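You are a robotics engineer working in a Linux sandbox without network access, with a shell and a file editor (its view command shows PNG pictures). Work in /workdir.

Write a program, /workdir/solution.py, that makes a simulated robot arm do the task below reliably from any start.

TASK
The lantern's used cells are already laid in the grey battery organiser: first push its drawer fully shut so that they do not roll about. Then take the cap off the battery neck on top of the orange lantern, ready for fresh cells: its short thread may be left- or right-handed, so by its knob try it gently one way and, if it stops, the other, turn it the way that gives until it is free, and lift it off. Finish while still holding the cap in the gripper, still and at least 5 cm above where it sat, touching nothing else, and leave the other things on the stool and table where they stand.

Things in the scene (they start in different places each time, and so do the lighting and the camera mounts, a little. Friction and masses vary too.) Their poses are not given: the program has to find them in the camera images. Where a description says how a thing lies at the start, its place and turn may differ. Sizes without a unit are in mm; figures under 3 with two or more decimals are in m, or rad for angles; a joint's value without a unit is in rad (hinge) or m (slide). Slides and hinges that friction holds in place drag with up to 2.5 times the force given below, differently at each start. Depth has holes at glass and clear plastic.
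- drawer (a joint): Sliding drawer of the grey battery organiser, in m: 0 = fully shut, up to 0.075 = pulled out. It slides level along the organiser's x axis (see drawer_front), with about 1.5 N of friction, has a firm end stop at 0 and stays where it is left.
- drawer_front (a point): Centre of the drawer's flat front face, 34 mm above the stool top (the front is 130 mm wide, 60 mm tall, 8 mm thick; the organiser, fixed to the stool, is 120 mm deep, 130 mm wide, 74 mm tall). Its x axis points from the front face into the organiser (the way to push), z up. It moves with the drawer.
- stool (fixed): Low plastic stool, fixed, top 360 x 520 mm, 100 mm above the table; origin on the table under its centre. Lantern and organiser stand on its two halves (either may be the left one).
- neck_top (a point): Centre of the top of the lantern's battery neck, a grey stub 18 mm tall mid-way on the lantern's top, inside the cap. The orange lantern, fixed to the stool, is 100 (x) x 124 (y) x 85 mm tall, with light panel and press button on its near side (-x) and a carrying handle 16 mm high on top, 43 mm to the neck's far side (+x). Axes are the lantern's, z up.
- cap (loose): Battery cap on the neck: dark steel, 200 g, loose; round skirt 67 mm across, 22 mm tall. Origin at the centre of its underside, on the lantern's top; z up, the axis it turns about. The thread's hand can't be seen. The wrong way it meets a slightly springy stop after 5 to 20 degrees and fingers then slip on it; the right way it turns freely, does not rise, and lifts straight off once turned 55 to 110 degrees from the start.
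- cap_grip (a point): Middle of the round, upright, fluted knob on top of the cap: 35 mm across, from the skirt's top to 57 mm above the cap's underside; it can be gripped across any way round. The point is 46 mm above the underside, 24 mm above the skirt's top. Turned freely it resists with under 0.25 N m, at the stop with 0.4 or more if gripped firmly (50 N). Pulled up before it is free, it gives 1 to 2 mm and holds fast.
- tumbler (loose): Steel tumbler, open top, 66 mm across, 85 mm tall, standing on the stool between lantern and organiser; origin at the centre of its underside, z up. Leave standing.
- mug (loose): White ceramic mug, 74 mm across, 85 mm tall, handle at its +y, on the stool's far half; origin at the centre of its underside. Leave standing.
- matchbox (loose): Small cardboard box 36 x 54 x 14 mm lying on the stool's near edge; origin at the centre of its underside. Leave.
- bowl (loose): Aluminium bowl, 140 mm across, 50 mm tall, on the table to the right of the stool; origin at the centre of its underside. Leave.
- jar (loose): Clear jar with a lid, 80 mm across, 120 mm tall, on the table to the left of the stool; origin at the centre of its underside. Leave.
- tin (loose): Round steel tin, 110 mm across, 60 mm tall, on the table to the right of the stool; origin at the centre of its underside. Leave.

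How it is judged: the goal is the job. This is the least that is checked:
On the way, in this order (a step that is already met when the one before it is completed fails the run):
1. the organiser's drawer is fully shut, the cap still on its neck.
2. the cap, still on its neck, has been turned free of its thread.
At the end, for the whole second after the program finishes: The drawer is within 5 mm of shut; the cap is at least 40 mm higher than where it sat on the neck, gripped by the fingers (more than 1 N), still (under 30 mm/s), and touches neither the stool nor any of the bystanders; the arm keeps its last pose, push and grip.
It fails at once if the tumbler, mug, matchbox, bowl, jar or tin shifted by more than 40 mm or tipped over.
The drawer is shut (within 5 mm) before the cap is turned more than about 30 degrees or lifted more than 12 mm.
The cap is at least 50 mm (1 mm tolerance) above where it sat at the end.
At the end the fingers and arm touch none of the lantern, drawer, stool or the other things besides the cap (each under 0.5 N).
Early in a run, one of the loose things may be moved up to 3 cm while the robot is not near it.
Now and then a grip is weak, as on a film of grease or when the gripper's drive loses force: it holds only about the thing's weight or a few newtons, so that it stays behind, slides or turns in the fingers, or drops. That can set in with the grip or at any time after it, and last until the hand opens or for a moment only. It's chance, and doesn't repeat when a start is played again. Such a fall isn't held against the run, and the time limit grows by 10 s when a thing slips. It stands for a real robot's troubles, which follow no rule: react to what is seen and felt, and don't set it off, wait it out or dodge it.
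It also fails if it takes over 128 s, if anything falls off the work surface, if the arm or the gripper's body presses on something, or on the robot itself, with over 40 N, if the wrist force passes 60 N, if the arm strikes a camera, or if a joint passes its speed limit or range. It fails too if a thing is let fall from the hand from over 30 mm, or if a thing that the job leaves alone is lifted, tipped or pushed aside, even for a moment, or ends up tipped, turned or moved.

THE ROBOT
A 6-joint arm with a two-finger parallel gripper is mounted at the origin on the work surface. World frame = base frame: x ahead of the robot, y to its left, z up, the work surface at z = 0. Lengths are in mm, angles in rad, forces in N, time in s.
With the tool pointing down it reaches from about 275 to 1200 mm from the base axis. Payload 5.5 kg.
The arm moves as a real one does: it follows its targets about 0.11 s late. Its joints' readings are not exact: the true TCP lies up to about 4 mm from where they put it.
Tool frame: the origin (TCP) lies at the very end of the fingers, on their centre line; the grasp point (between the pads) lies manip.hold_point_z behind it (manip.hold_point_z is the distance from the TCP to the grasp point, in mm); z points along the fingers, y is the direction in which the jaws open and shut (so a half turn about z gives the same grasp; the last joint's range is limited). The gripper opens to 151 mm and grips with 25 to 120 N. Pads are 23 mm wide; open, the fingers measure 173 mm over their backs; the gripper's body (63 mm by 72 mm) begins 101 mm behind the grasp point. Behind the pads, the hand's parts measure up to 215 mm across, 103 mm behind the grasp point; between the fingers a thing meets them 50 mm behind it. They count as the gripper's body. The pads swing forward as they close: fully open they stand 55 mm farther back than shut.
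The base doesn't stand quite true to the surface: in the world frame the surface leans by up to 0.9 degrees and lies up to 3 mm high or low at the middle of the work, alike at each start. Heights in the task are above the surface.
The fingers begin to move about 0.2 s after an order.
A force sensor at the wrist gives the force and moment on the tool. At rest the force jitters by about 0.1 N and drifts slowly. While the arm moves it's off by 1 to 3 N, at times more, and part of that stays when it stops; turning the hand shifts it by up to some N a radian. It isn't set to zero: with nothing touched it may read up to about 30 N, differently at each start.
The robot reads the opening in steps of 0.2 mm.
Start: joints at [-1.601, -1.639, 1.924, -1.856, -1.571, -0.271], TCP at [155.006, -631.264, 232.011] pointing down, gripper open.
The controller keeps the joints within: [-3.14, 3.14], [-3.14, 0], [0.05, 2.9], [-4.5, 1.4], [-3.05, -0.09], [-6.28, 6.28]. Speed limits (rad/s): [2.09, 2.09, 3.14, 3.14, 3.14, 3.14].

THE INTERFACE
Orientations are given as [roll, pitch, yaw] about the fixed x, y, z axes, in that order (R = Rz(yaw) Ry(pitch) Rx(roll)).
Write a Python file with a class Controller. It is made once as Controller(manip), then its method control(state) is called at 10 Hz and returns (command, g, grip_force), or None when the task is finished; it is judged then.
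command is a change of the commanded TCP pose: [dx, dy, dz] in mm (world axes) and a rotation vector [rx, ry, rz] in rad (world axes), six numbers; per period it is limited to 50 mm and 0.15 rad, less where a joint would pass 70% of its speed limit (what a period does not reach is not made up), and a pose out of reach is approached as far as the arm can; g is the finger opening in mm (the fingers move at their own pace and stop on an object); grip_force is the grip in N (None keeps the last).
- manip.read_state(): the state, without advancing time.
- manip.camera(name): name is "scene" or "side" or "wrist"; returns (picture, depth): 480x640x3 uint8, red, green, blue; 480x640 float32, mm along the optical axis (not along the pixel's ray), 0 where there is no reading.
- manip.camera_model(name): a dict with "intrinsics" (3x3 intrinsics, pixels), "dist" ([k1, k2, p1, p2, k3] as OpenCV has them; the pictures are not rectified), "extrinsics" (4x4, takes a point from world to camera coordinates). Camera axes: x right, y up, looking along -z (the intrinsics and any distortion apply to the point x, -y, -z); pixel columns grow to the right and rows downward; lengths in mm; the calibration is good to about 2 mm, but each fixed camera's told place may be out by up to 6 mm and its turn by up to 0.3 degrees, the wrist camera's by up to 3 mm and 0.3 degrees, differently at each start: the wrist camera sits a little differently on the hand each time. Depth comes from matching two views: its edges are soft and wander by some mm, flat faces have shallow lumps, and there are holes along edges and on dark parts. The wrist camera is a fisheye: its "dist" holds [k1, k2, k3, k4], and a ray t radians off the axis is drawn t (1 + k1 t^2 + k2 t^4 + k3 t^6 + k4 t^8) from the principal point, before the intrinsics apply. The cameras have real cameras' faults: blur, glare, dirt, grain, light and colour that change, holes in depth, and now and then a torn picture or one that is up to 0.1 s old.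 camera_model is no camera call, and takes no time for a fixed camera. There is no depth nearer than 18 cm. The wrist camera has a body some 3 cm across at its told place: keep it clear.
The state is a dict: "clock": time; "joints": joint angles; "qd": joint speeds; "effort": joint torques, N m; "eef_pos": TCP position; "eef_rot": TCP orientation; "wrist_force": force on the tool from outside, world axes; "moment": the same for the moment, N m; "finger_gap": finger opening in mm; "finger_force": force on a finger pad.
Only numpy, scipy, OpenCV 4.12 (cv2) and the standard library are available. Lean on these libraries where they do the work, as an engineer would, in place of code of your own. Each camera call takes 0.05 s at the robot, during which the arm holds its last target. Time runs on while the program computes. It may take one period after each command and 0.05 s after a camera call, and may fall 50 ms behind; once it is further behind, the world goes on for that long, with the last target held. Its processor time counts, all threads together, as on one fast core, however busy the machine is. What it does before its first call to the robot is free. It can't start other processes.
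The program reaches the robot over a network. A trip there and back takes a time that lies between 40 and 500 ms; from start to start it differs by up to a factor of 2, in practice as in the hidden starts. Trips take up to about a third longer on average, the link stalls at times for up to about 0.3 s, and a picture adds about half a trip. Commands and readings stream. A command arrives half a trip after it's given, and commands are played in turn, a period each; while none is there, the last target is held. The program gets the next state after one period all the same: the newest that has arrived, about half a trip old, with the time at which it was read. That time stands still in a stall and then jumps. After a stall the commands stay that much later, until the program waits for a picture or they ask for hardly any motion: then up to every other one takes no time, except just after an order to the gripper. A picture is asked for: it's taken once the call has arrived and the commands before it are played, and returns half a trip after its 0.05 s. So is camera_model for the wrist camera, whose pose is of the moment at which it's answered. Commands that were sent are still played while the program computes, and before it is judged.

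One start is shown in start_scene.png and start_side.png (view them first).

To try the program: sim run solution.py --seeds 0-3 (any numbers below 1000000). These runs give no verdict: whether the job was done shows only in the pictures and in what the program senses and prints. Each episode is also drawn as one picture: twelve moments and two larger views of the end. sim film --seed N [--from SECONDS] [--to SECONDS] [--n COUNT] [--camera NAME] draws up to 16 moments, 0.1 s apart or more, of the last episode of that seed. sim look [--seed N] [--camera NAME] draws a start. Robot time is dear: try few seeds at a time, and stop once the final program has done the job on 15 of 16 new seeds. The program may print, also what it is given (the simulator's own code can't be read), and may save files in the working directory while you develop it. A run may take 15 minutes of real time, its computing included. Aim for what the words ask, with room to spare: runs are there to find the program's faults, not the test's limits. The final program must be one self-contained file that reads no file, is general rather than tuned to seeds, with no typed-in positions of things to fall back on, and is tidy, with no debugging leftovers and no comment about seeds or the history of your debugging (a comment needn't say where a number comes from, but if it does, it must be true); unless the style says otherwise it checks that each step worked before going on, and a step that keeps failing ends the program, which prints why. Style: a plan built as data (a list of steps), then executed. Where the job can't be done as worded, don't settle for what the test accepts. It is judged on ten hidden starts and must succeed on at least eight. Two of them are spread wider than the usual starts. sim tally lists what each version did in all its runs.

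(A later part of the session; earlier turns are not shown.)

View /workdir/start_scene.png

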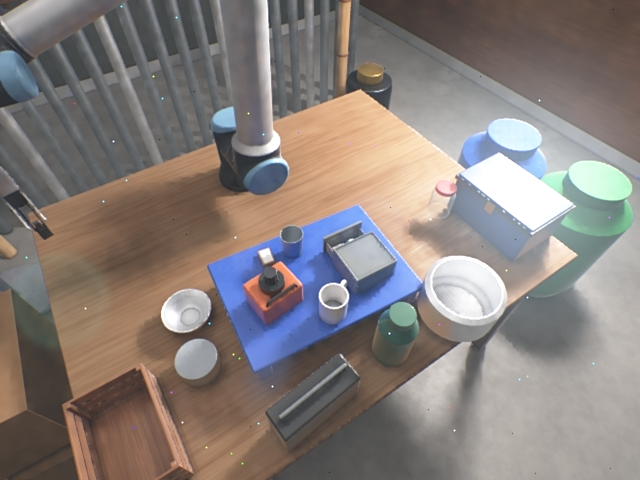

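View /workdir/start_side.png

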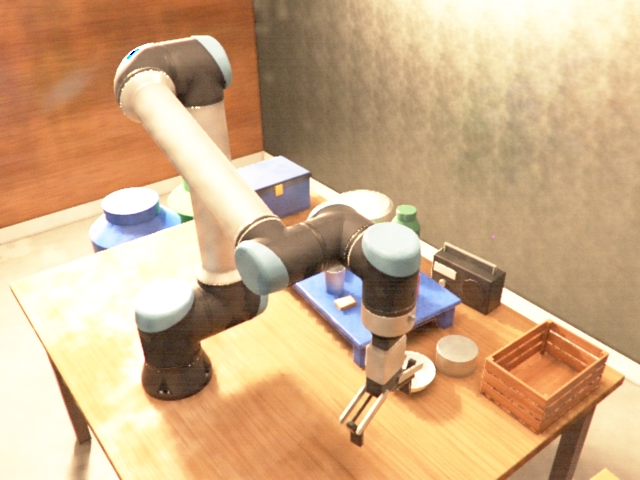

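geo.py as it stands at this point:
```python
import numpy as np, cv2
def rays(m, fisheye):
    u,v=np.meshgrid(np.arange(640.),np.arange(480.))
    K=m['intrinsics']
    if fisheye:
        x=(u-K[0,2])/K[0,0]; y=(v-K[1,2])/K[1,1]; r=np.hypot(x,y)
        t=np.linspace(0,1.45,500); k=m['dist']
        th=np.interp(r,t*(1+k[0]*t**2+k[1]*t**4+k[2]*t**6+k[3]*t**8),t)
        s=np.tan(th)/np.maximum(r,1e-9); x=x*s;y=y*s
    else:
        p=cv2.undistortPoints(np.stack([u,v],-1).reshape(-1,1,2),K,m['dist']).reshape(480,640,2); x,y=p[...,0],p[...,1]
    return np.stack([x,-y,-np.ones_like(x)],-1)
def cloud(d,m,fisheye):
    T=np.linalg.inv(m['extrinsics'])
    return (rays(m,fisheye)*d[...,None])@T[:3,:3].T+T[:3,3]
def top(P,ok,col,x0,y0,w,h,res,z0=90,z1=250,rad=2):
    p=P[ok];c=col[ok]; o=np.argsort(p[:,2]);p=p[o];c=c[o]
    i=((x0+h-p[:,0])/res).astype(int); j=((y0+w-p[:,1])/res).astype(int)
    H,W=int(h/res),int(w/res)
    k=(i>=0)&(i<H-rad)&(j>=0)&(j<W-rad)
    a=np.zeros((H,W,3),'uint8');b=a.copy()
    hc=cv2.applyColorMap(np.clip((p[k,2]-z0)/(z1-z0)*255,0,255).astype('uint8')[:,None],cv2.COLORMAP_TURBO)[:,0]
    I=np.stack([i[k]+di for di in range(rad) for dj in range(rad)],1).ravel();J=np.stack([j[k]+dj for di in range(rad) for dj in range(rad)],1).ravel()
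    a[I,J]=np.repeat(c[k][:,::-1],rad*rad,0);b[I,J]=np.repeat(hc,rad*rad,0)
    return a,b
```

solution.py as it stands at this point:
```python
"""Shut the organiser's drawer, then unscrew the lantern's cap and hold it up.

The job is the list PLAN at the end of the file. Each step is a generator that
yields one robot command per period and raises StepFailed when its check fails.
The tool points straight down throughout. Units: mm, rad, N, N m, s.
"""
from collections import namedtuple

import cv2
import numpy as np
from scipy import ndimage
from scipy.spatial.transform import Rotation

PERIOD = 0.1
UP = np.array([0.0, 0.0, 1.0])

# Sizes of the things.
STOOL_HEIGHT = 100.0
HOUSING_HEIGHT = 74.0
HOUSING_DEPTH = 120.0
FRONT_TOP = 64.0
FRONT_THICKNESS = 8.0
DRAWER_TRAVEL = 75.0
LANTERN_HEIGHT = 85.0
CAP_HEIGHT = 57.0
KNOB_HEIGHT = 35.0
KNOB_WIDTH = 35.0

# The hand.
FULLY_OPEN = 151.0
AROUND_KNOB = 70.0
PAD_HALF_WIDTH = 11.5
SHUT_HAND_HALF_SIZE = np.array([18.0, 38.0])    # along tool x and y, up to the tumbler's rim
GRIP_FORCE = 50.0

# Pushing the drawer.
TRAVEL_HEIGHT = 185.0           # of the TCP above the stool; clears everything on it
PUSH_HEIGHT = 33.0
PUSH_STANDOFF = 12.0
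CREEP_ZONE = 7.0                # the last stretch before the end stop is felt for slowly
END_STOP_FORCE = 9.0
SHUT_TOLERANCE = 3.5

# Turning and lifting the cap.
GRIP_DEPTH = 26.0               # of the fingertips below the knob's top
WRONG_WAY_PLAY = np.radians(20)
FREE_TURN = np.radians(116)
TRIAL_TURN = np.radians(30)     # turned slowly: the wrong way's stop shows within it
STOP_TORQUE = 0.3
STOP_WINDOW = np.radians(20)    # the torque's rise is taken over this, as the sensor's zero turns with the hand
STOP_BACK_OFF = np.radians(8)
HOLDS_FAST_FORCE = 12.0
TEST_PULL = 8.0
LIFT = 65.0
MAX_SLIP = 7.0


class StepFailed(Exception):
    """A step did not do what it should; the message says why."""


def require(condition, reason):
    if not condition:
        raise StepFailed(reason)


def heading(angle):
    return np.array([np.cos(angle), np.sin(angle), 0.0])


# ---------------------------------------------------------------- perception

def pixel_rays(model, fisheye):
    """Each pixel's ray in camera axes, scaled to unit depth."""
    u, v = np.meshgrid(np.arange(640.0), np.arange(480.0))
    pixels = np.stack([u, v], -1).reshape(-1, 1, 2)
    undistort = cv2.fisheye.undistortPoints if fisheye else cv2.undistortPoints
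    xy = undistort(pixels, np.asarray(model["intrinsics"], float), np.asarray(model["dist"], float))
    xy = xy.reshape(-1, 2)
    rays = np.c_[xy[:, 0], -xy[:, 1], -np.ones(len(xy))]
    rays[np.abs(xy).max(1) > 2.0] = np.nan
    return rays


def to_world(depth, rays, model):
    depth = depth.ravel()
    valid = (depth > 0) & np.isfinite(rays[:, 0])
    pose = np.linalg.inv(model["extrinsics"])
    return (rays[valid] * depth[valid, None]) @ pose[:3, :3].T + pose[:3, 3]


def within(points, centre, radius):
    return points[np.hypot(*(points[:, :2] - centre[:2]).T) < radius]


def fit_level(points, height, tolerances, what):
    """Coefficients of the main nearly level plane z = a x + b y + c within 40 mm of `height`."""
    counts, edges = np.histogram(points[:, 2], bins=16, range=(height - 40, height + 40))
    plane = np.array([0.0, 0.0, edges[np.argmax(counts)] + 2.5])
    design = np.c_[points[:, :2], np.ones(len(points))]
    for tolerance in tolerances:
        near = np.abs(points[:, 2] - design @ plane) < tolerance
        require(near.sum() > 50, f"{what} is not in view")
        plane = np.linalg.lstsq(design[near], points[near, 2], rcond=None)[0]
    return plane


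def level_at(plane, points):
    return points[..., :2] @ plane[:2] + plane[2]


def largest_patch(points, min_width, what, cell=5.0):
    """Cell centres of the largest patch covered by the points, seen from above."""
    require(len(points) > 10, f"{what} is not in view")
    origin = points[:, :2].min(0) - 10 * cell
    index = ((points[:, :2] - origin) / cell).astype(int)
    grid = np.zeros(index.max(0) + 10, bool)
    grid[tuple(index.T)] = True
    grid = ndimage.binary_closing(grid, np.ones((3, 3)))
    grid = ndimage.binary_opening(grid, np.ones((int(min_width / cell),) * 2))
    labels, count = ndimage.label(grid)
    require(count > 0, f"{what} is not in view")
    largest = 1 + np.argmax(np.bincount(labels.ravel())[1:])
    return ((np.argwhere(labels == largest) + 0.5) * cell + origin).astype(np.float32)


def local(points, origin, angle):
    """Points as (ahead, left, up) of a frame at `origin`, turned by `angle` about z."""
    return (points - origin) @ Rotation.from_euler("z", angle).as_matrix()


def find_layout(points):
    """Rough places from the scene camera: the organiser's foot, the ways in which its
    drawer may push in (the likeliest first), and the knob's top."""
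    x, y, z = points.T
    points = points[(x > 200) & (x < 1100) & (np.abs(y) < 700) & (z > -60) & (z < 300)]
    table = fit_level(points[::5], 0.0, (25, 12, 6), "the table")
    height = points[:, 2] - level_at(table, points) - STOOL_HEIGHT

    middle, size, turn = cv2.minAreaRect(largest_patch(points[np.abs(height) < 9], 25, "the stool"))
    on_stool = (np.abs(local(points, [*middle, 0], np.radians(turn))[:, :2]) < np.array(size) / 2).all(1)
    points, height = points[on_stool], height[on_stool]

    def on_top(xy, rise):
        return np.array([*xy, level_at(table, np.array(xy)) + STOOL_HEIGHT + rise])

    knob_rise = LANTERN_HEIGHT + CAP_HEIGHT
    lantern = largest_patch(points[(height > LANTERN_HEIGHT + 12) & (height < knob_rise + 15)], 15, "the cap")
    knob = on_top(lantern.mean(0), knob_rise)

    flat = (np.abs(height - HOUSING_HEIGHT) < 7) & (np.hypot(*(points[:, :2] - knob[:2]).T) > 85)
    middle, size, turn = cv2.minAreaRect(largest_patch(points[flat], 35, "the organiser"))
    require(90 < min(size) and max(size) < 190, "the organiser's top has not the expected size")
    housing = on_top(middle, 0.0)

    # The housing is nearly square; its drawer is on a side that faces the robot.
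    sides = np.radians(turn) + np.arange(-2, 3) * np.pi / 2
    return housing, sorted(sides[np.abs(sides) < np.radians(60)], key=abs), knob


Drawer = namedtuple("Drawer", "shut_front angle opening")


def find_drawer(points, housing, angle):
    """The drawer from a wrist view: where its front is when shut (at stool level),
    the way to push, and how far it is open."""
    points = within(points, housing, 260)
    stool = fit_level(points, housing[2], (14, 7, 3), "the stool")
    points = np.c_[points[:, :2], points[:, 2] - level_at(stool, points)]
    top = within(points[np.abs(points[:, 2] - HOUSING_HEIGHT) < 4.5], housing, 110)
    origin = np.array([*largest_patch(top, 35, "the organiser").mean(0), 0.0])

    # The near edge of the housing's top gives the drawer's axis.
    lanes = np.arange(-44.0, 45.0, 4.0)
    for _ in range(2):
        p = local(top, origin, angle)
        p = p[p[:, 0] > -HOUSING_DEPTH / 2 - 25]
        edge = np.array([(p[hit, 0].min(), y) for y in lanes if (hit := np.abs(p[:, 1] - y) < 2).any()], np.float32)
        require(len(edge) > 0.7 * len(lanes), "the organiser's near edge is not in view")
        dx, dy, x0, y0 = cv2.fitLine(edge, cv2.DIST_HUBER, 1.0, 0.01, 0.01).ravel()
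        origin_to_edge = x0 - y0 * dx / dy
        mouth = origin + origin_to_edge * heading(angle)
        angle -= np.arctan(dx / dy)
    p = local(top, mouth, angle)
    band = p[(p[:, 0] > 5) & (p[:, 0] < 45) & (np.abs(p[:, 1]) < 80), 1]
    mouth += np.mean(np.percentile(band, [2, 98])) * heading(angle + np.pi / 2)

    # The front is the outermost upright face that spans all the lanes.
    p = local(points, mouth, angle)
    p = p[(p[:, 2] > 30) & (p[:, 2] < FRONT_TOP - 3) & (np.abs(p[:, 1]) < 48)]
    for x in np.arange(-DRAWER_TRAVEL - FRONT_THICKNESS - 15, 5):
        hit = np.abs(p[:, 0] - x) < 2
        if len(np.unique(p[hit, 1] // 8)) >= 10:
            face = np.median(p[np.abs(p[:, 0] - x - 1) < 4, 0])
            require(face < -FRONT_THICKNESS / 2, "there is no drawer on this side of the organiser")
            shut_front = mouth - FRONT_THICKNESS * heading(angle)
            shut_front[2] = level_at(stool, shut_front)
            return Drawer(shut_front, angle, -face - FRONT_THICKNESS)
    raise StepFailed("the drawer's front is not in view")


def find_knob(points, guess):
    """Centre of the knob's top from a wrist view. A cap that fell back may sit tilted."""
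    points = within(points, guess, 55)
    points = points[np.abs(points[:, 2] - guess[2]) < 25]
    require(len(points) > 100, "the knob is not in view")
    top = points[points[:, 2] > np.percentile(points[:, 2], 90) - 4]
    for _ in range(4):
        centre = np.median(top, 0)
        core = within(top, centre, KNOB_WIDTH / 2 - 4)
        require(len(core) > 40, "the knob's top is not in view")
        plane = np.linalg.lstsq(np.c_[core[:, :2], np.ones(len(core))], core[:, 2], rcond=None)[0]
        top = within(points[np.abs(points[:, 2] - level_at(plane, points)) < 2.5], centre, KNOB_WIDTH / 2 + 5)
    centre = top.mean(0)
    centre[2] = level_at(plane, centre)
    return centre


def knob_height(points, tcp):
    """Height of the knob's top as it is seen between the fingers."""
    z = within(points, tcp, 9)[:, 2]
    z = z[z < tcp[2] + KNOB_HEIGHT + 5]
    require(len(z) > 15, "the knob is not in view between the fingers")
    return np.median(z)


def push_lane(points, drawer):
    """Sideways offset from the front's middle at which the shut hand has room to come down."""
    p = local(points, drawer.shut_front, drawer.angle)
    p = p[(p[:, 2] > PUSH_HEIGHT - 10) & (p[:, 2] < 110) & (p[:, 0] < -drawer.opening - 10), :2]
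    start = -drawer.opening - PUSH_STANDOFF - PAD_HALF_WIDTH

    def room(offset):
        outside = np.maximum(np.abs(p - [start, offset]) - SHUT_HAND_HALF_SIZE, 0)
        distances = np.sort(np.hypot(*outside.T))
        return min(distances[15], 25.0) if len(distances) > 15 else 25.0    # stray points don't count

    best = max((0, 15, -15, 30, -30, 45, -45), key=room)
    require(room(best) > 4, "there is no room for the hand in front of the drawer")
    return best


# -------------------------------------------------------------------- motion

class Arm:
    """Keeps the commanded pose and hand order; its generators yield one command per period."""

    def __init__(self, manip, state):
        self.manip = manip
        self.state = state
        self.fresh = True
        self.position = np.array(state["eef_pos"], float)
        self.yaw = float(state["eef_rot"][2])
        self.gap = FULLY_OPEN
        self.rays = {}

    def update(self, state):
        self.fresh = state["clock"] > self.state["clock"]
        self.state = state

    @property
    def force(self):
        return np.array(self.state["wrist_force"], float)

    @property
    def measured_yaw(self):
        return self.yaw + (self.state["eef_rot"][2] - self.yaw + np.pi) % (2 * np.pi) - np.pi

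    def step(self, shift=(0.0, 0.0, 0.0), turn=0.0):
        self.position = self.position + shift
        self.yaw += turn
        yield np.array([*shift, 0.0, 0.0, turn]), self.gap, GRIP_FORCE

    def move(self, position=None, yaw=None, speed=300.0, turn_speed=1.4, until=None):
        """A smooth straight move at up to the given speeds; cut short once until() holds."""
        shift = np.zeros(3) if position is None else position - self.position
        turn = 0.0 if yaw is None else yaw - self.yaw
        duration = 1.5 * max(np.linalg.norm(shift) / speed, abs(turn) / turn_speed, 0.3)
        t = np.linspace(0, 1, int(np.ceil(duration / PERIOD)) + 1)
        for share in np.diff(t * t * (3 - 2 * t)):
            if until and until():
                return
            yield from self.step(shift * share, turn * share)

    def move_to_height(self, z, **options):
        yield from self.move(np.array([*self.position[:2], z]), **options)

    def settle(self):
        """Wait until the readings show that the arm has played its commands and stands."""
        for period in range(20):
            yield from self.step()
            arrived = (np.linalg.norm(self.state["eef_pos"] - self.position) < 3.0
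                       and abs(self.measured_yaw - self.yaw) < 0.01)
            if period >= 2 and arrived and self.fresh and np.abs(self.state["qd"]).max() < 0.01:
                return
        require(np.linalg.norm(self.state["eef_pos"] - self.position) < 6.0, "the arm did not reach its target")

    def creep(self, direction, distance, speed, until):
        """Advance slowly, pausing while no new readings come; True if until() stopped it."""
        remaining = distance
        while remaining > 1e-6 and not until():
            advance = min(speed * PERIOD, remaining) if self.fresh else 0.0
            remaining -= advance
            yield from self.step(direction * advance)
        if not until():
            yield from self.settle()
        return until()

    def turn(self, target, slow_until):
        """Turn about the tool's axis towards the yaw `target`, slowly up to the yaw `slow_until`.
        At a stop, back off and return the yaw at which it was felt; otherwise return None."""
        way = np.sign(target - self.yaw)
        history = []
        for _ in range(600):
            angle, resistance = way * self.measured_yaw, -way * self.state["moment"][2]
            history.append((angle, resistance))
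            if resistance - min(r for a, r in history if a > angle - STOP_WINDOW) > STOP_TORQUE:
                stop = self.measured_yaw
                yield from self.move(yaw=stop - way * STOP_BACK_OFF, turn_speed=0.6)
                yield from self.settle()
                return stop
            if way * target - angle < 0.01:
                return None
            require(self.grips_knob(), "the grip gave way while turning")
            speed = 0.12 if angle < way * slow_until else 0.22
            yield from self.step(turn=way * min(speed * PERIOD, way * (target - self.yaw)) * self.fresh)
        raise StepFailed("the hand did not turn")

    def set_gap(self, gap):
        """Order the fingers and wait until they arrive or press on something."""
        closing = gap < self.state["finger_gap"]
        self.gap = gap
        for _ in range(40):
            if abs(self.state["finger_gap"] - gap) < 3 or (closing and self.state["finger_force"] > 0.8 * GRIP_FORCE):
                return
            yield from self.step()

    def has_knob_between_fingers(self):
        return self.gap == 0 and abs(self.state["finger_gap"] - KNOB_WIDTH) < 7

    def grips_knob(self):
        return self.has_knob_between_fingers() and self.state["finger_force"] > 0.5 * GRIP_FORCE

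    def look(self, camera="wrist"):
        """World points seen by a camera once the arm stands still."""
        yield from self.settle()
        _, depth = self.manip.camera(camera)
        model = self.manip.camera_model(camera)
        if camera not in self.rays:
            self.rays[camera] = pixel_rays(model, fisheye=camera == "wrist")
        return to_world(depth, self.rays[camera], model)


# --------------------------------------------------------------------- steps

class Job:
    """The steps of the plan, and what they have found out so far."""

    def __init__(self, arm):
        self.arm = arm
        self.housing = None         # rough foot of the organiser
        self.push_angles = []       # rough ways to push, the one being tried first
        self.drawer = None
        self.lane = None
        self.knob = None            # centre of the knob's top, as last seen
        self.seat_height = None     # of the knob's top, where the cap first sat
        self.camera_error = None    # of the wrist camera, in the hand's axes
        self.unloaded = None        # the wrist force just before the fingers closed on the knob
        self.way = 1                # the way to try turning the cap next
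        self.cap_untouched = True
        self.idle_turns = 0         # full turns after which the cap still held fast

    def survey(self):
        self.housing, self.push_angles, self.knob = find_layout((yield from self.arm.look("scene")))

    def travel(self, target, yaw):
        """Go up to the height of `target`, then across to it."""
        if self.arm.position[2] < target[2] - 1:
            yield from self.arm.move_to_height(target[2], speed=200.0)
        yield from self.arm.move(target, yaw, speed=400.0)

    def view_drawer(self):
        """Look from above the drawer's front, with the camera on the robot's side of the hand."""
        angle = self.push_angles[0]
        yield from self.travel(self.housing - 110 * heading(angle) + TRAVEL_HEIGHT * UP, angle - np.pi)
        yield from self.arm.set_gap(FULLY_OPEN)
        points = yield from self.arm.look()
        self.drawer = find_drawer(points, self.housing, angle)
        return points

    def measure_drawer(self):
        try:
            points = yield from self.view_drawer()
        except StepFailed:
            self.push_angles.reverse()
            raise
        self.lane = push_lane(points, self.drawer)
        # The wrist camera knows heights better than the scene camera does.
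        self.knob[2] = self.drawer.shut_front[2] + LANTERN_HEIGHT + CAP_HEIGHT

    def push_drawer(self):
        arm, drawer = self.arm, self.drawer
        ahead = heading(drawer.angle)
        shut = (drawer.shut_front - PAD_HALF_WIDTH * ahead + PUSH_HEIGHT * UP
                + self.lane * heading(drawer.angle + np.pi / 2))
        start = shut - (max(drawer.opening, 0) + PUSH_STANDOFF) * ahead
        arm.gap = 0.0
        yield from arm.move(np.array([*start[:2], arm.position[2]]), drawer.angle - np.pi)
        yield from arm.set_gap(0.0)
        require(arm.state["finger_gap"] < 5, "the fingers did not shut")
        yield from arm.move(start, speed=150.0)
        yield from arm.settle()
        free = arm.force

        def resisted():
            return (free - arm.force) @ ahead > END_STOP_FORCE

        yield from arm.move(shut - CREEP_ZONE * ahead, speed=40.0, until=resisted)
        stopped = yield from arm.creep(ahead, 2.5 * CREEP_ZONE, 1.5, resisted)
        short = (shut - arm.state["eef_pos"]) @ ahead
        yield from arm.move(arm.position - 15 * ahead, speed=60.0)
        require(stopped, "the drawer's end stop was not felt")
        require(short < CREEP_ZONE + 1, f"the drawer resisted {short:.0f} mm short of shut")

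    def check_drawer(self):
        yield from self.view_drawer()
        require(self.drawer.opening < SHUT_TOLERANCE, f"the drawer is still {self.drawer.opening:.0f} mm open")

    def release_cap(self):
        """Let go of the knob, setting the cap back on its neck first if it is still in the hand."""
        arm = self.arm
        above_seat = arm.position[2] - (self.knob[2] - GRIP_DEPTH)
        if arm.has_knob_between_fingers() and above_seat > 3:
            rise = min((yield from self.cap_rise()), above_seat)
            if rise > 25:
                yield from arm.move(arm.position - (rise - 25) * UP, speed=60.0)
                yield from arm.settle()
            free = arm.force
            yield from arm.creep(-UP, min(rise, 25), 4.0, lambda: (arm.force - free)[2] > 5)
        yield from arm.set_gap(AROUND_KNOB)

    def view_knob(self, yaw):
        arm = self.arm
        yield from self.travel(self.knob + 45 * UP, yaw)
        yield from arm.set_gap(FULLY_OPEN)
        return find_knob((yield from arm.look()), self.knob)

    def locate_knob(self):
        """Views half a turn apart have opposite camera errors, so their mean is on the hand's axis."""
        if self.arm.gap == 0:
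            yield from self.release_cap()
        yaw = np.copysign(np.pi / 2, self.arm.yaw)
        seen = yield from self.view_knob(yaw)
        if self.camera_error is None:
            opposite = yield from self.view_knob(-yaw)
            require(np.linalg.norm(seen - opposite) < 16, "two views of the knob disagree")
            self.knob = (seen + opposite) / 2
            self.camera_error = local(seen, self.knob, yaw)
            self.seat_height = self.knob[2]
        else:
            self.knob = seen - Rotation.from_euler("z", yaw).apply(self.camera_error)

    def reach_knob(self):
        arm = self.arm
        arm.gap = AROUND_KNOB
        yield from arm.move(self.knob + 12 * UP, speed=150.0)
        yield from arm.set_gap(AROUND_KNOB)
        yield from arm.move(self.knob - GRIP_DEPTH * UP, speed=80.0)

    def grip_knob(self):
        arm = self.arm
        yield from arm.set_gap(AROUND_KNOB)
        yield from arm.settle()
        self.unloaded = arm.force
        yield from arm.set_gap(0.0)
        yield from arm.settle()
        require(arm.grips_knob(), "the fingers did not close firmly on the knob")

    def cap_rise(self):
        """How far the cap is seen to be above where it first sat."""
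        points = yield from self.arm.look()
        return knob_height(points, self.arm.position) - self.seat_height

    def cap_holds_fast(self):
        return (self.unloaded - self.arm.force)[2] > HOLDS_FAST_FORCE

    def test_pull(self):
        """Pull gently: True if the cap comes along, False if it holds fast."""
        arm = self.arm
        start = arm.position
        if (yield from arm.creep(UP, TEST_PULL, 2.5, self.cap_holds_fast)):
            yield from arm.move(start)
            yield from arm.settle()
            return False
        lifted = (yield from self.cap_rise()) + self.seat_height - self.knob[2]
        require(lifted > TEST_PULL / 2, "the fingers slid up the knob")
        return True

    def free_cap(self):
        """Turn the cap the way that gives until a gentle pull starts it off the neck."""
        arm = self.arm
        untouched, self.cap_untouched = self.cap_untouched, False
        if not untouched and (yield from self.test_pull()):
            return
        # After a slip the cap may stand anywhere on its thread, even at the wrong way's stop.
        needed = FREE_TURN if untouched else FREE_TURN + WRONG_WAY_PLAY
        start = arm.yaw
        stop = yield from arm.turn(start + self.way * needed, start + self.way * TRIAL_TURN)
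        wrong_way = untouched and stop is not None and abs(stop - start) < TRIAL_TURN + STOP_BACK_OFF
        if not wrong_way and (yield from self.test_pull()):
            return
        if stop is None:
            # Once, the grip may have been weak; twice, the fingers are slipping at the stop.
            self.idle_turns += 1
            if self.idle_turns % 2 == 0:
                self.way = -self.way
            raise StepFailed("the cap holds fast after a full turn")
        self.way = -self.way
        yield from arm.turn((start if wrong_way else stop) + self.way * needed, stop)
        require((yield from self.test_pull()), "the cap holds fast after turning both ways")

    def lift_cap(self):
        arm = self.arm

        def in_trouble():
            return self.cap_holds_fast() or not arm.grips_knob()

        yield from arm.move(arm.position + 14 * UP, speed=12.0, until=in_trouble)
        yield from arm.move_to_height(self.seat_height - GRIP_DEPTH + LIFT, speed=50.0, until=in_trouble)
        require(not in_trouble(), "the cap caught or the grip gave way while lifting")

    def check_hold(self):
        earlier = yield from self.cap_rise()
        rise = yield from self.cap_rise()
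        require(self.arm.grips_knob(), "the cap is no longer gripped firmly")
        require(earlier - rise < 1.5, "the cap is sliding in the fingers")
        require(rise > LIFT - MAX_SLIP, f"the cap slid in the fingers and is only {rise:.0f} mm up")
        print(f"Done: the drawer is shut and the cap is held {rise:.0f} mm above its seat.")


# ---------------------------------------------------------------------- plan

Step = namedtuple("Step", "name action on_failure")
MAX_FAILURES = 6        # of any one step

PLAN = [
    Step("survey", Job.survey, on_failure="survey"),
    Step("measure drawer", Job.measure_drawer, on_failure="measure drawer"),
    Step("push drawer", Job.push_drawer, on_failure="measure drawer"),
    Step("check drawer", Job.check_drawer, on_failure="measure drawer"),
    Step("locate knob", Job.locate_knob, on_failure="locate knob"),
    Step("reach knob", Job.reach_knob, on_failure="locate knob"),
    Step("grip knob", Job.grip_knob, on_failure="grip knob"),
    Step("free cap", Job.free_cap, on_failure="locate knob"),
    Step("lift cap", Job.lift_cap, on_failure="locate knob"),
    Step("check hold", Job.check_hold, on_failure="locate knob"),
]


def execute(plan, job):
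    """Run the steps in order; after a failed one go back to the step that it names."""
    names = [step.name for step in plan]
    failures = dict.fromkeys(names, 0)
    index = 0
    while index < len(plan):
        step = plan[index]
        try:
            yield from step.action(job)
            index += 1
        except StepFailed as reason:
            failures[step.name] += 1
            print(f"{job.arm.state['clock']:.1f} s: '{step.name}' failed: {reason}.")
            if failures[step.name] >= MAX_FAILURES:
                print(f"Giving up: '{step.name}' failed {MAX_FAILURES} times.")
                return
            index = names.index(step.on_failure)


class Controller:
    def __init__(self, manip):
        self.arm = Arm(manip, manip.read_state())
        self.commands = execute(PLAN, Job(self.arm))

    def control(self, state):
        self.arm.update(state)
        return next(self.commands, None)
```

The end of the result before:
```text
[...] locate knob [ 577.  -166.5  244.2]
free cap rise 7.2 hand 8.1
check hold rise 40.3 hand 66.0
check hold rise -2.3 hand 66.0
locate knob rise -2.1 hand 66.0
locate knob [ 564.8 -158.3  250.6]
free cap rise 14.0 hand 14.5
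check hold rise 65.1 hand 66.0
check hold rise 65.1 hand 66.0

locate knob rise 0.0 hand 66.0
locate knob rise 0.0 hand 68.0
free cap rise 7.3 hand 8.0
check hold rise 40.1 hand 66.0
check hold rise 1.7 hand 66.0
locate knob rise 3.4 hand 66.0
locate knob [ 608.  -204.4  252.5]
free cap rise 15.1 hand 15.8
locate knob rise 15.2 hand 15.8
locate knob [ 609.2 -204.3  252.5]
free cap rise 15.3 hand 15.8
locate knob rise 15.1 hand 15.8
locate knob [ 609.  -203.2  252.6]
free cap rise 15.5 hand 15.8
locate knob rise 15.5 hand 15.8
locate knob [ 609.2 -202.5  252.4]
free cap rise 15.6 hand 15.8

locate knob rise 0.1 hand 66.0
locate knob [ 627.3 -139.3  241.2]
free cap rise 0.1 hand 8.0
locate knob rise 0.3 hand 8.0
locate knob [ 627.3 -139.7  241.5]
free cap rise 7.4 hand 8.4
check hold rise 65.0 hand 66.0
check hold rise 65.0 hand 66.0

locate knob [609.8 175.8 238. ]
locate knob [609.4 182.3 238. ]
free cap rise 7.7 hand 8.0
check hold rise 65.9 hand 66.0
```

```bash
cd /workdir; (cat solution.py dev_tail.py inj_tail.py; echo "FAKE=False;GAP=36.5
TRIG=lambda s:TAG[0]=='check hold'") > injA.py
(cat solution.py dev_tail.py; cat <<'E'
FREE_TURN=np.radians(140)
_D=Controller
class Controller(_D):
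    done=False; active=False
    def control(s,st):
        if not s.done and TAG[0]=='check hold': s.active=True
        if s.active and s.arm.gap!=0: s.active=False; s.done=True
        if s.active: st=dict(st); st['finger_force']=15.
        return _D.control(s,st)
E
) > injC.py
sim run injA.py --seeds 3; sim run injC.py --seeds 6,7
```

```text
seed 3: ran (74.81 s, 0.13 s of it while the program computed)
  peaks (forces smoothed over 0.04 s; joint_speed as a share of its limit): {'wrist_N': 19.28, 'joint_speed': 0.57}
  printed:
    survey 0.2 [579.5  62.3  98.8] [0.] [ 611.6 -221.2  244.8]
    measure drawer 4.7 42.6 -0.0 0
    check drawer 19.5 1.1
    locate knob 27.6 [ 605.3 -223.5  245.9] [ 2.   1.1 -0.1]
    grip knob 31.8 32.265
    turn 116 stop None 43.5833
    rise 7.0 hand 8.0
    INJECT 51.3083
    rise 17.0 hand 65.0
    rise -2.5 hand 65.0
    52.7 s: 'check hold' failed: the cap is no longer gripped firmly.
    rise -0.7 hand 65.0
    locate knob 59.6 [ 609.9 -204.8  252.7] [ 2.   1.1 -0.1]
    grip knob 63.7 32.504
    rise 14.5 hand 14.8
    rise 64.2 hand 65.0
    rise 64.3 hand 65.0
    Done: the drawer is shut and the cap is held 64 mm above its seat.
    /workdir/d/r_2071.pkl
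seed 3 drawn, picture: /workdir/pics/film_14_3.png
1 run
seed 6: ran (89.62 s, 0.07 s of it while the program computed)
  peaks (forces smoothed over 0.04 s; joint_speed as a share of its limit): {'wrist_N': 27.2, 'joint_speed': 0.57}
  printed:
    survey 0.1 [ 615.  -172.2  103.5] [8.] [633.7 120.6 242.7]
    measure drawer 4.2 45.1 6.0 0
    check drawer 19.2 0.3
    locate knob 27.9 [633.7 118.4 244. ] [ 1.5  0.4 -0. ]
    grip knob 32.5 32.025999999999996
    turn 140 stop 14.0 36.4083
    turn -146 stop -136.0 49.35
    rise 6.8 hand 8.0
    rise 63.8 hand 65.0
    rise 63.9 hand 65.0
    58.8 s: 'check hold' failed: the cap is no longer gripped firmly.
    rise 63.7 hand 65.0
    locate knob 73.1 [632.9 118.5 244.1] [ 1.5  0.4 -0. ]
    grip knob 77.7 32.025999999999996
    rise 6.7 hand 8.1
    rise 63.5 hand 65.0
    rise 63.6 hand 65.0
    Done: the drawer is shut and the cap is held 64 mm above its seat.
    /workdir/d/r_2202.pkl
seed 7: ran (5.78 s, 0.07 s of it while the program computed)
  peaks (forces smoothed over 0.04 s; joint_speed as a share of its limit): {'wrist_N': 0.05, 'joint_speed': 0.0}
  printed:
    0.2 s: 'survey' failed: the organiser's top has not the expected size.
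    1.0 s: 'survey' failed: the organiser's top has not the expected size.
    1.8 s: 'survey' failed: the organiser's top has not the expected size.
    2.5 s: 'survey' failed: the organiser's top has not the expected size.
    3.3 s: 'survey' failed: the organiser's top has not the expected size.
    4.0 s: 'survey' failed: the organiser's top has not the expected size.
    Giving up: 'survey' failed 6 times.
    /workdir/d/r_1227.pkl
seed 6 drawn, picture: /workdir/pics/film_16_6.png
seed 7 drawn, picture: /workdir/pics/film_16_7.png
2 run
```

```bash
cd /workdir; python3 - <<'E'
import pickle,numpy as np,cv2
from geo import *
r=[]
for f in ('d/r_1227.pkl','d/r_606.pkl'):
  t,d,m=pickle.load(open(f,'rb'))[1][0]
  P=cloud(d,m,False);r.append(top(P,(d>0)&(P[...,2]<275),np.zeros((480,640,3),'uint8'),200,-450,900,700,1,60,250,rad=4)[1])
cv2.imwrite('m.png',np.hstack(r))
E
```

View /workdir/m.png

View /workdir/pics/film_16_7.png

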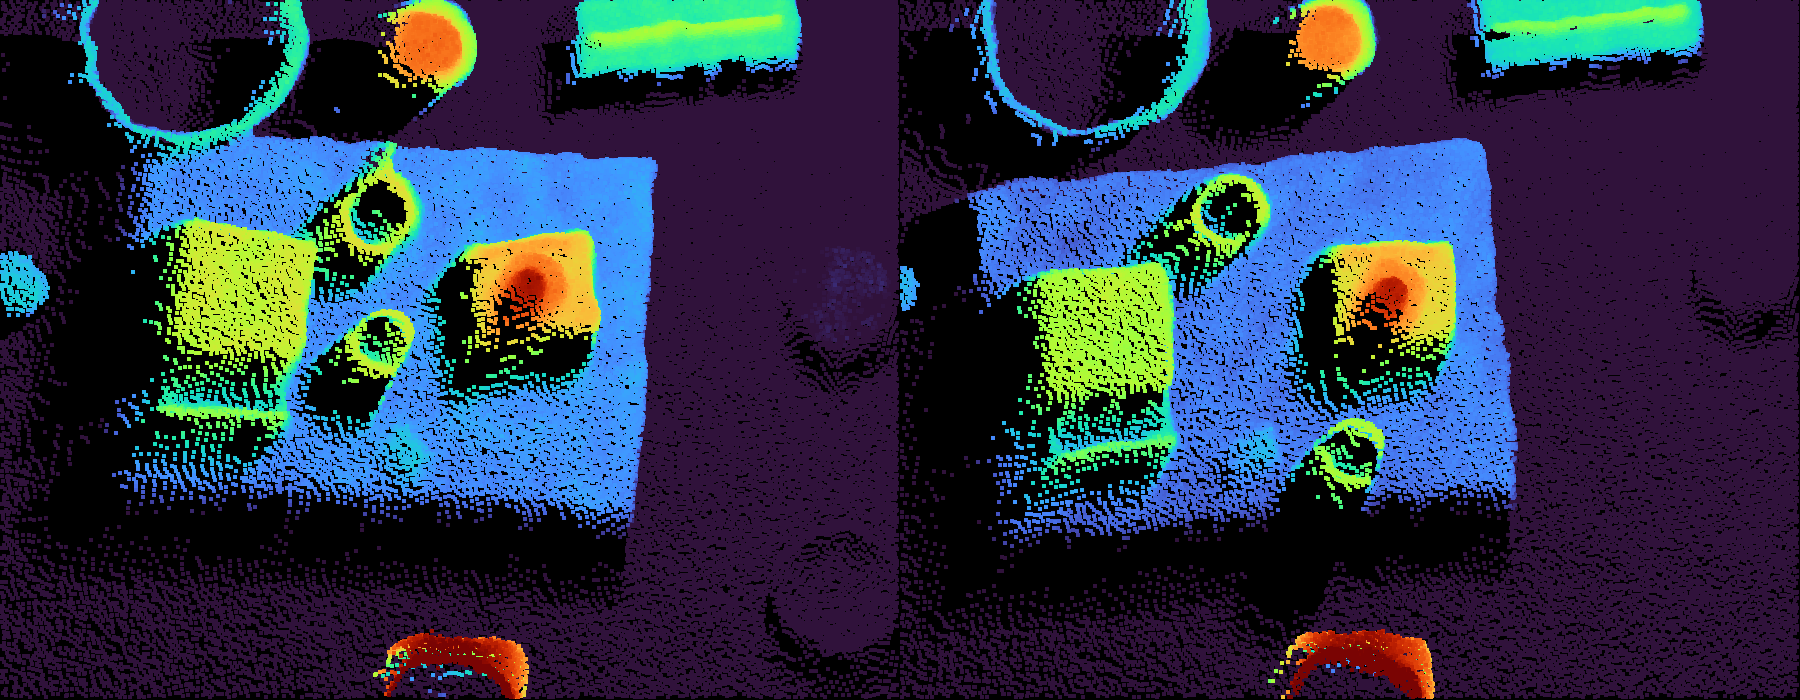

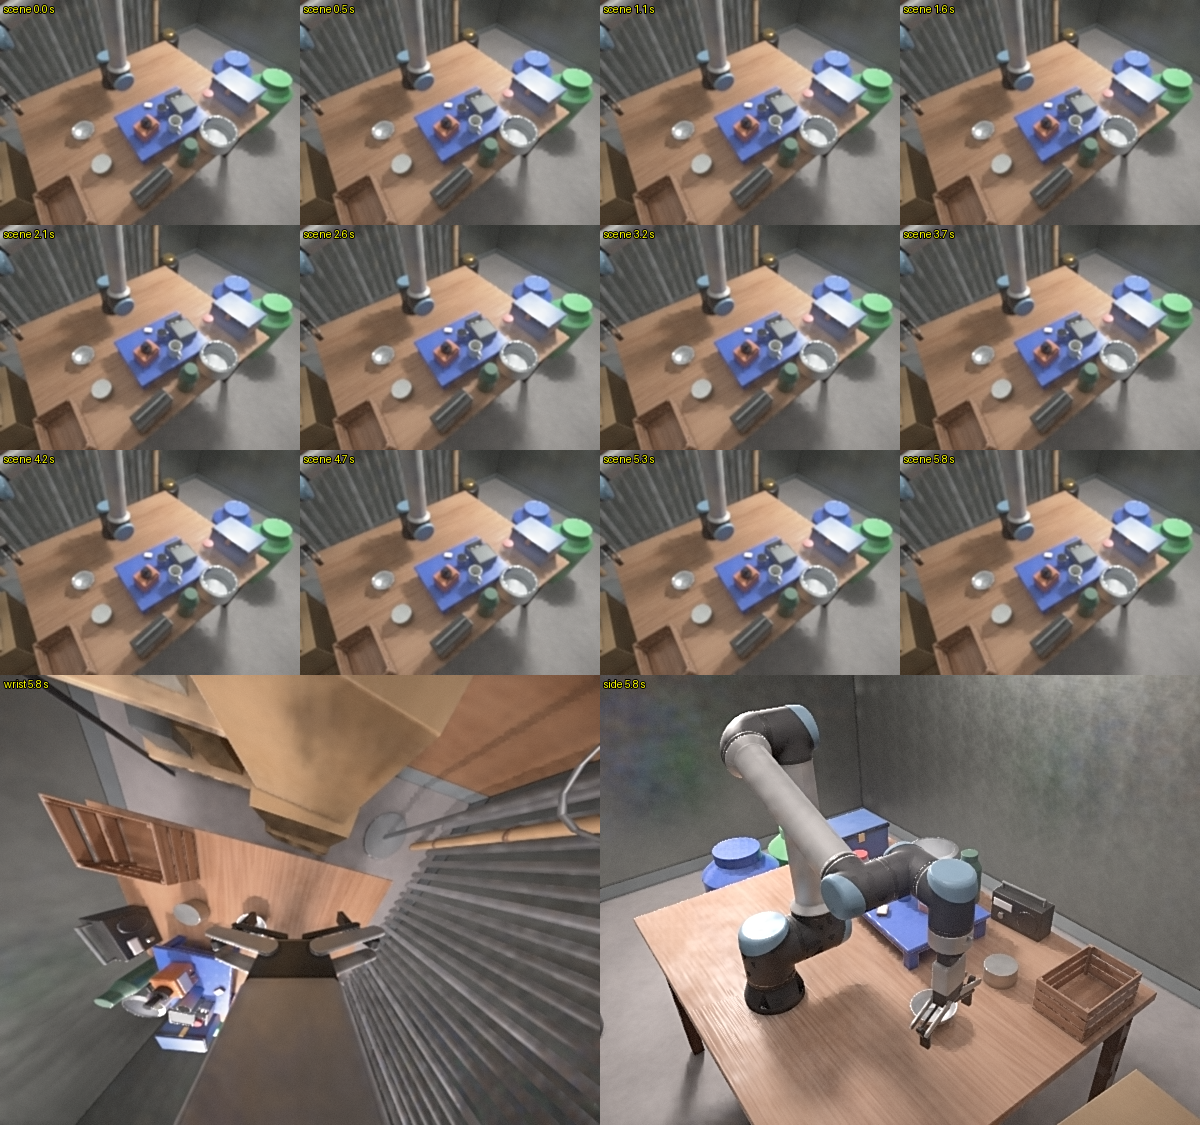

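```bash
cd /workdir; python3 - <<'E'
s=open('solution.py').read()
def rep(a,b):
    global s
    assert s.count(a)==1,a
    s=s.replace(a,b)
i=s.index('def largest_patch');j=s.index('def local(')
s=s[:i]+'''def coverage(points, what, margin=20):
    """Which cells of a grid the points cover, seen from above, and the first cell's centre."""
    require(len(points) > 10, f"{what} is not in view")
    origin = points[:, :2].min(0) - margin * CELL
    index = np.rint((points[:, :2] - origin) / CELL).astype(int)
    grid = np.zeros(index.max(0) + margin, bool)
    grid[tuple(index.T)] = True
    return ndimage.binary_closing(grid, np.ones((2, 2))), origin


def largest_patch(points, min_width, what):
    """Cell centres of the largest patch covered by the points, without its thin parts."""
    grid, origin = coverage(points, what)
    labels, count = ndimage.label(ndimage.binary_opening(grid, np.ones((int(min_width / CELL),) * 2)))
    require(count > 0, f"{what} is not in view")
    largest = 1 + np.argmax(np.bincount(labels.ravel())[1:])
    return (np.argwhere(labels == largest) * CELL + origin).astype(np.float32)


'''+s[j:]
rep('''def find_layout(points):''','''def fit_housing(points, angles):
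    """Centre (x, y) and angle of the organiser-sized rectangle that the points fill best."""
    grid, origin = coverage(points, "the organiser")
    grid = grid.astype(np.float32)
    cells = np.stack(np.mgrid[-22:23, -22:23, 0:1], -1)[:, :, 0] * CELL
    fits = []
    for angle in angles:
        outside = (np.abs(local(cells, 0.0, angle)[..., :2]) - [HOUSING_DEPTH / 2, HOUSING_WIDTH / 2]).max(-1)
        inner = np.clip(0.5 - outside / CELL, 0, 1)
        border = np.clip(0.5 - (outside - 15) / CELL, 0, 1) - inner
        score = cv2.filter2D(grid, -1, (inner - border) / inner.sum(), borderType=cv2.BORDER_CONSTANT)
        fits.append((score.max(), angle, np.unravel_index(score.argmax(), score.shape)))
    score, angle, cell = max(fits)
    require(score > 0.4, "nothing in view has the organiser's shape")
    return origin + CELL * np.array(cell), angle


def find_layout(points):''')
rep('''    middle, size, turn = cv2.minAreaRect(largest_patch(points[flat], 35, "the organiser"))
    require(90 < min(size) and max(size) < 190, "the organiser's top has not the expected size")
''','''    middle, angle = fit_housing(points[flat], np.radians(np.arange(-45, 45, 3)))
''')
rep("sides = np.radians(turn) + np.arange(-2, 3) * np.pi / 2","sides = angle + np.arange(-1, 2) * np.pi / 2")
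rep('''    origin = np.array([*largest_patch(top, 35, "the organiser").mean(0), 0.0])
''','''    middle, angle = fit_housing(top, angle + np.radians(np.arange(-21, 22, 3)))
    origin = np.array([*middle, 0.0])
''')
rep("housing, 110)","housing, 125)")
rep('''    p = local(top, mouth, angle)
    band = p[(p[:, 0] > 5) & (p[:, 0] < 45) & (np.abs(p[:, 1]) < 80), 1]
    mouth += np.mean(np.percentile(band, [2, 98])) * heading(angle + np.pi / 2)
''','')
rep("HOUSING_DEPTH = 120.0\n","HOUSING_DEPTH = 120.0\nHOUSING_WIDTH = 130.0\n")
rep("UP = np.array([0.0, 0.0, 1.0])\n","UP = np.array([0.0, 0.0, 1.0])\nCELL = 5.0                      # of the top-view grids\n")
open('solution.py','w').write(s)
E
cat > snap.py <<'E'
import pickle
class Controller:
    def __init__(s,m): s.m=m
    def control(s,st):
        p,d=s.m.camera('scene');pickle.dump((p,d,s.m.camera_model('scene')),open('/workdir/d/s_%d.pkl'%(abs(st['wrist_force'][0])*10000),'wb'))
E
sim run snap.py --seeds 8-27 | grep -c ran
cat > t4.py <<'E'
from solution import *;import pickle,glob,time,geo,solution
np.set_printoptions(precision=1,suppress=True)
V=[pickle.load(open(f,'rb'))[1:] for f in sorted(glob.glob('d/s_*'))]
for f in sorted(glob.glob('d/r_*')):
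    L,S=pickle.load(open(f,'rb'));V.append(S[0][1:])
    cl=lambda e,f:to_world(e[1],pixel_rays(e[2],f),e[2])
    h,a,k=find_layout(cl(S[0],False))
    for e in S:
        if 'drawer' in e[0]: P=cl(e,True);D=find_drawer(P,h,a[0]);print(f,e[0],D.shut_front,'%.1f %.1f %.1f'%(np.degrees(a[0]),np.degrees(D.angle),D.opening),push_lane(P,D))
ims=[]
rq=solution.require
for d,m in V:
    t=time.process_time();h,a,k=find_layout(to_world(d,pixel_rays(m,False),m));t=time.process_time()-t
    P=geo.cloud(d,m,False);im=geo.top(P,(d>0)&(P[...,2]<275),np.zeros((480,640,3),'uint8'),300,-400,800,600,2.5,60,250,rad=2)[1]
    px=lambda p:(int((400-p[1])/2.5),int((900-p[0])/2.5))
    c=[px(h+heading(a[0])*x+heading(a[0]+np.pi/2)*y) for x,y in((-60,-65),(-60,65),(60,65),(60,-65))]
    cv2.polylines(im,[np.array(c)],True,(255,255,255));cv2.circle(im,px(k),7,(255,255,255));cv2.line(im,px(h),px(h-heading(a[0])*130),(255,0,255));cv2.putText(im,'%.2fs'%t,(0,235),0,.5,(255,255,255));ims.append(im)
while len(ims)%6: ims.append(im*0)
cv2.imwrite('m.png',np.vstack([np.hstack(ims[i:i+6]) for i in range(0,len(ims),6)]))
E
python3 t4.py
```

View /workdir/m.png

```text
20
Traceback (most recent call last):
  File "/workdir/t4.py", line 7, in <module>
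    h,a,k=find_layout(cl(S[0],False))
          ~~~~~~~~~~~^^^^^^^^^^^^^^^^
  File "/workdir/solution.py", line 175, in find_layout
    middle, angle = fit_housing(points[flat], np.radians(np.arange(-45, 45, 3)))
                    ~~~~~~~~~~~^^^^^^^^^^^^^^^^^^^^^^^^^^^^^^^^^^^^^^^^^^^^^^^^^
  File "/workdir/solution.py", line 151, in fit_housing
    require(score > 0.4, "nothing in view has the organiser's shape")
    ~~~~~~~^^^^^^^^^^^^^^^^^^^^^^^^^^^^^^^^^^^^^^^^^^^^^^^^^^^^^^^^^^
  File "/workdir/solution.py", line 66, in require
    raise StepFailed(reason)
solution.StepFailed: nothing in view has the organiser's shape
```

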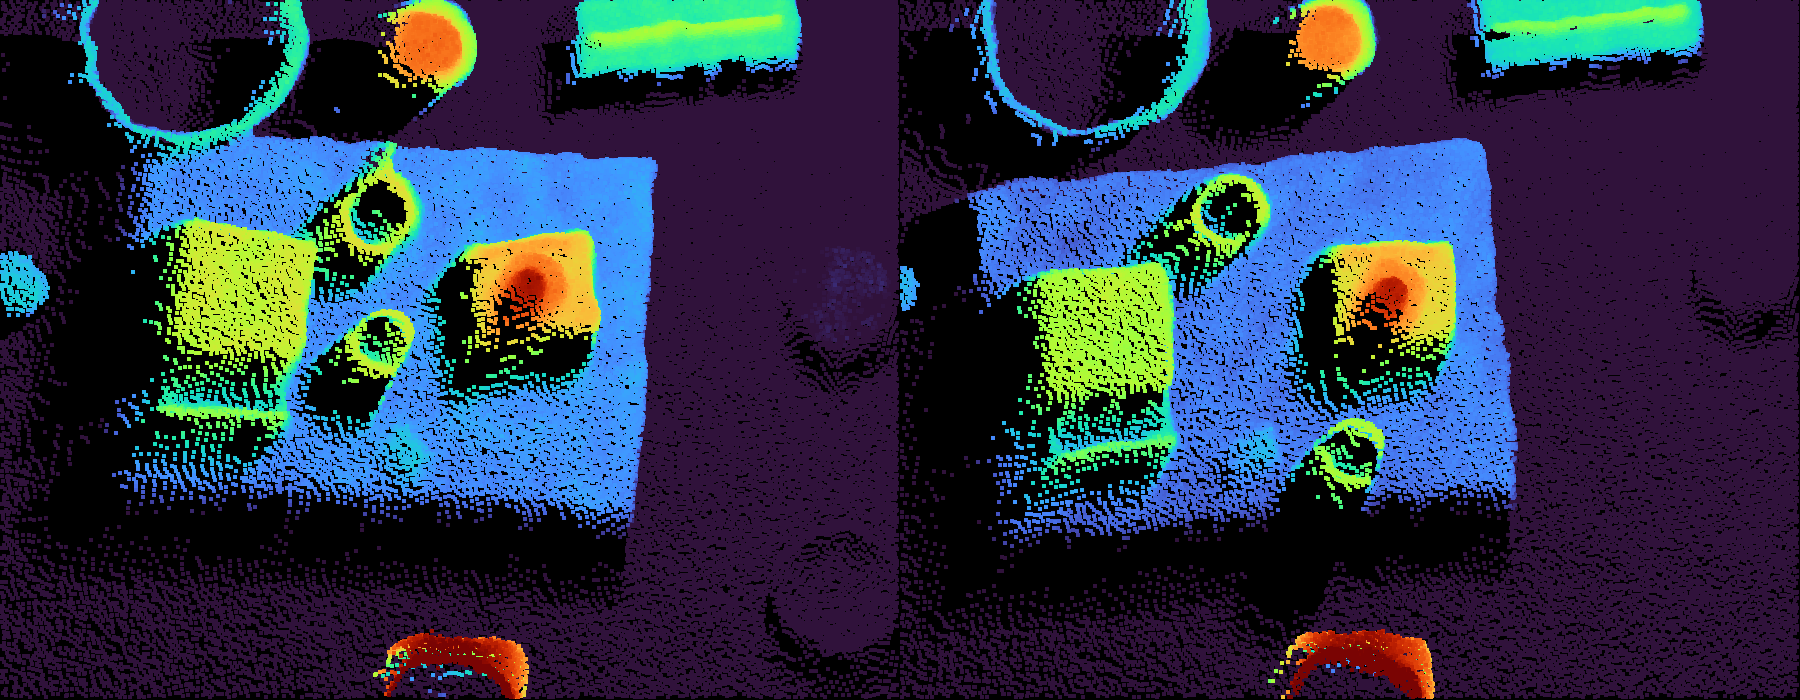

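```bash
cd /workdir; cat > t5.py <<'E'
import solution,pickle,glob,sys
from solution import *
V=[pickle.load(open(f,'rb'))[1:] for f in sorted(glob.glob('d/s_*'))]+[pickle.load(open(f,'rb'))[1][0][1:] for f in sorted(glob.glob('d/r_*'))]
def rq(c,r):
    f=sys._getframe(1)
    if 'shape' in r:
        g=f.f_back.f_locals;c=f.f_locals['origin']+5*np.array(f.f_locals['cell']);k=np.hypot(*(g['points'][:,:2]-c).T)<45
        print('score %.2f'%f.f_locals['score'],'top',np.percentile(g['height'][k],[10,50,90]).round(1),'stool',np.percentile(g['height'][abs(g['height'])<15],[10,50,90]).round(1),g['table'].round(3),np.round(g['size']))
solution.require=rq
for d,m in V: find_layout(to_world(d,pixel_rays(m,False),m))
E
python3 t5.py
```

```text
score 0.86 top [66.5 69.5 72.1] stool [-4.3 -0.1  5. ] [ 0.007 -0.014 -3.971] [509. 356.]
score 0.92 top [69.6 72.1 74.2] stool [-4.3  0.1  5.6] [ 0.008 -0.014 -7.346] [356. 512.]
score 0.83 top [66.  69.1 71.9] stool [-4.6 -0.6  5. ] [ 6.000e-03 -1.100e-02 -8.039e+00] [511. 356.]
score 0.79 top [63.8 66.8 70.1] stool [-4.9 -0.7  4.8] [ 0.006 -0.009 -3.579] [517. 357.]
score 0.90 top [67.3 70.2 73.3] stool [-3.9  0.2  5.1] [ 2.000e-03 -1.100e-02 -8.825e+00] [362. 523.]
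score 0.92 top [66.  68.5 71. ] stool [-4.9 -0.7  4.8] [ 0.003 -0.01   1.053] [511. 352.]
score 0.84 top [66.5 69.7 72.5] stool [-4.7 -0.7  5.2] [ 9.0000e-03 -1.4000e-02 -1.0156e+01] [515. 352.]
score 0.92 top [66.8 69.4 72.2] stool [-3.7  0.3  5.2] [ 0.007 -0.008 -4.316] [358. 522.]
score 0.92 top [67.4 69.8 72.6] stool [-3.8  0.6  6.1] [ 8.0000e-03 -9.0000e-03 -1.2982e+01] [516. 360.]
score 0.84 top [65.6 68.5 71.2] stool [-4.7 -0.7  4.7] [ 6.000e-03 -1.000e-02 -6.021e+00] [356. 513.]
score 0.91 top [66.7 69.3 72. ] stool [-4.9 -0.6  4.9] [ 6.000e-03 -7.000e-03 -9.796e+00] [519. 359.]
score 0.91 top [68.1 71.2 73.9] stool [-4.   0.2  5.2] [ 6.000e-03 -6.000e-03 -6.785e+00] [359. 515.]
score 0.88 top [65.9 69.1 71.7] stool [-3.8  0.2  5.3] [ 0.009 -0.007 -3.351] [519. 360.]
score 0.88 top [65.1 68.2 71.1] stool [-4.7 -0.4  6. ] [ 0.003 -0.013  0.105] [514. 355.]
score 0.92 top [66.6 69.9 73. ] stool [-4.5 -0.3  5.3] [ 5.000e-03 -1.100e-02 -5.943e+00] [512. 358.]
score 0.88 top [66.6 68.9 71.2] stool [-4.5 -0.5  4.6] [ 0.009 -0.013 -5.366] [350. 510.]
score 0.91 top [67.1 69.8 72.2] stool [-4.5 -0.6  4.6] [ 0.007 -0.012 -3.409] [513. 356.]
score 0.91 top [67.6 70.  72.2] stool [-4.5 -0.6  4.7] [ 0.007 -0.009 -3.017] [517. 358.]
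score 0.86 top [65.9 68.8 71.8] stool [-5.  -0.8  4.5] [ 0.009 -0.013 -8.797] [505. 355.]
score 0.91 top [67.6 70.1 72.5] stool [-3.7  0.3  5.5] [ 6.000e-03 -7.000e-03 -7.546e+00] [514. 358.]
score 0.36 top [ 6.8 63.8 74.5] stool [-4.3 -0.1  5.3] [ 3.000e-03 -1.100e-02 -6.208e+00] [389. 360.]
score 0.88 top [66.9 69.8 72.9] stool [-4.1  0.1  5. ] [ 4.000e-03 -8.000e-03 -5.545e+00] [515. 359.]
score 0.87 top [65.6 68.8 71.3] stool [-4.9 -1.   3.9] [ 0.007 -0.014 -4.357] [355. 511.]
score 0.91 top [66.4 69.1 71.8] stool [-4.4 -0.2  5.1] [ 0.008 -0.01  -3.073] [513. 354.]
score 0.88 top [65.1 69.3 72.1] stool [-4.2 -0.2  4.9] [ 0.004 -0.008  0.046] [519. 364.]
score 0.89 top [67.7 70.1 72.7] stool [-4.6 -0.4  5.1] [ 0.003 -0.012  0.733] [517. 360.]
score 0.92 top [67.2 70.3 74. ] stool [-3.6  0.8  5.5] [ 7.0000e-03 -9.0000e-03 -1.4803e+01] [355. 465.]
score 0.92 top [66.8 69.4 72. ] stool [-5.  -0.9  5.2] [ 3.000e-03 -1.300e-02  4.538e+00] [513. 348.]
```

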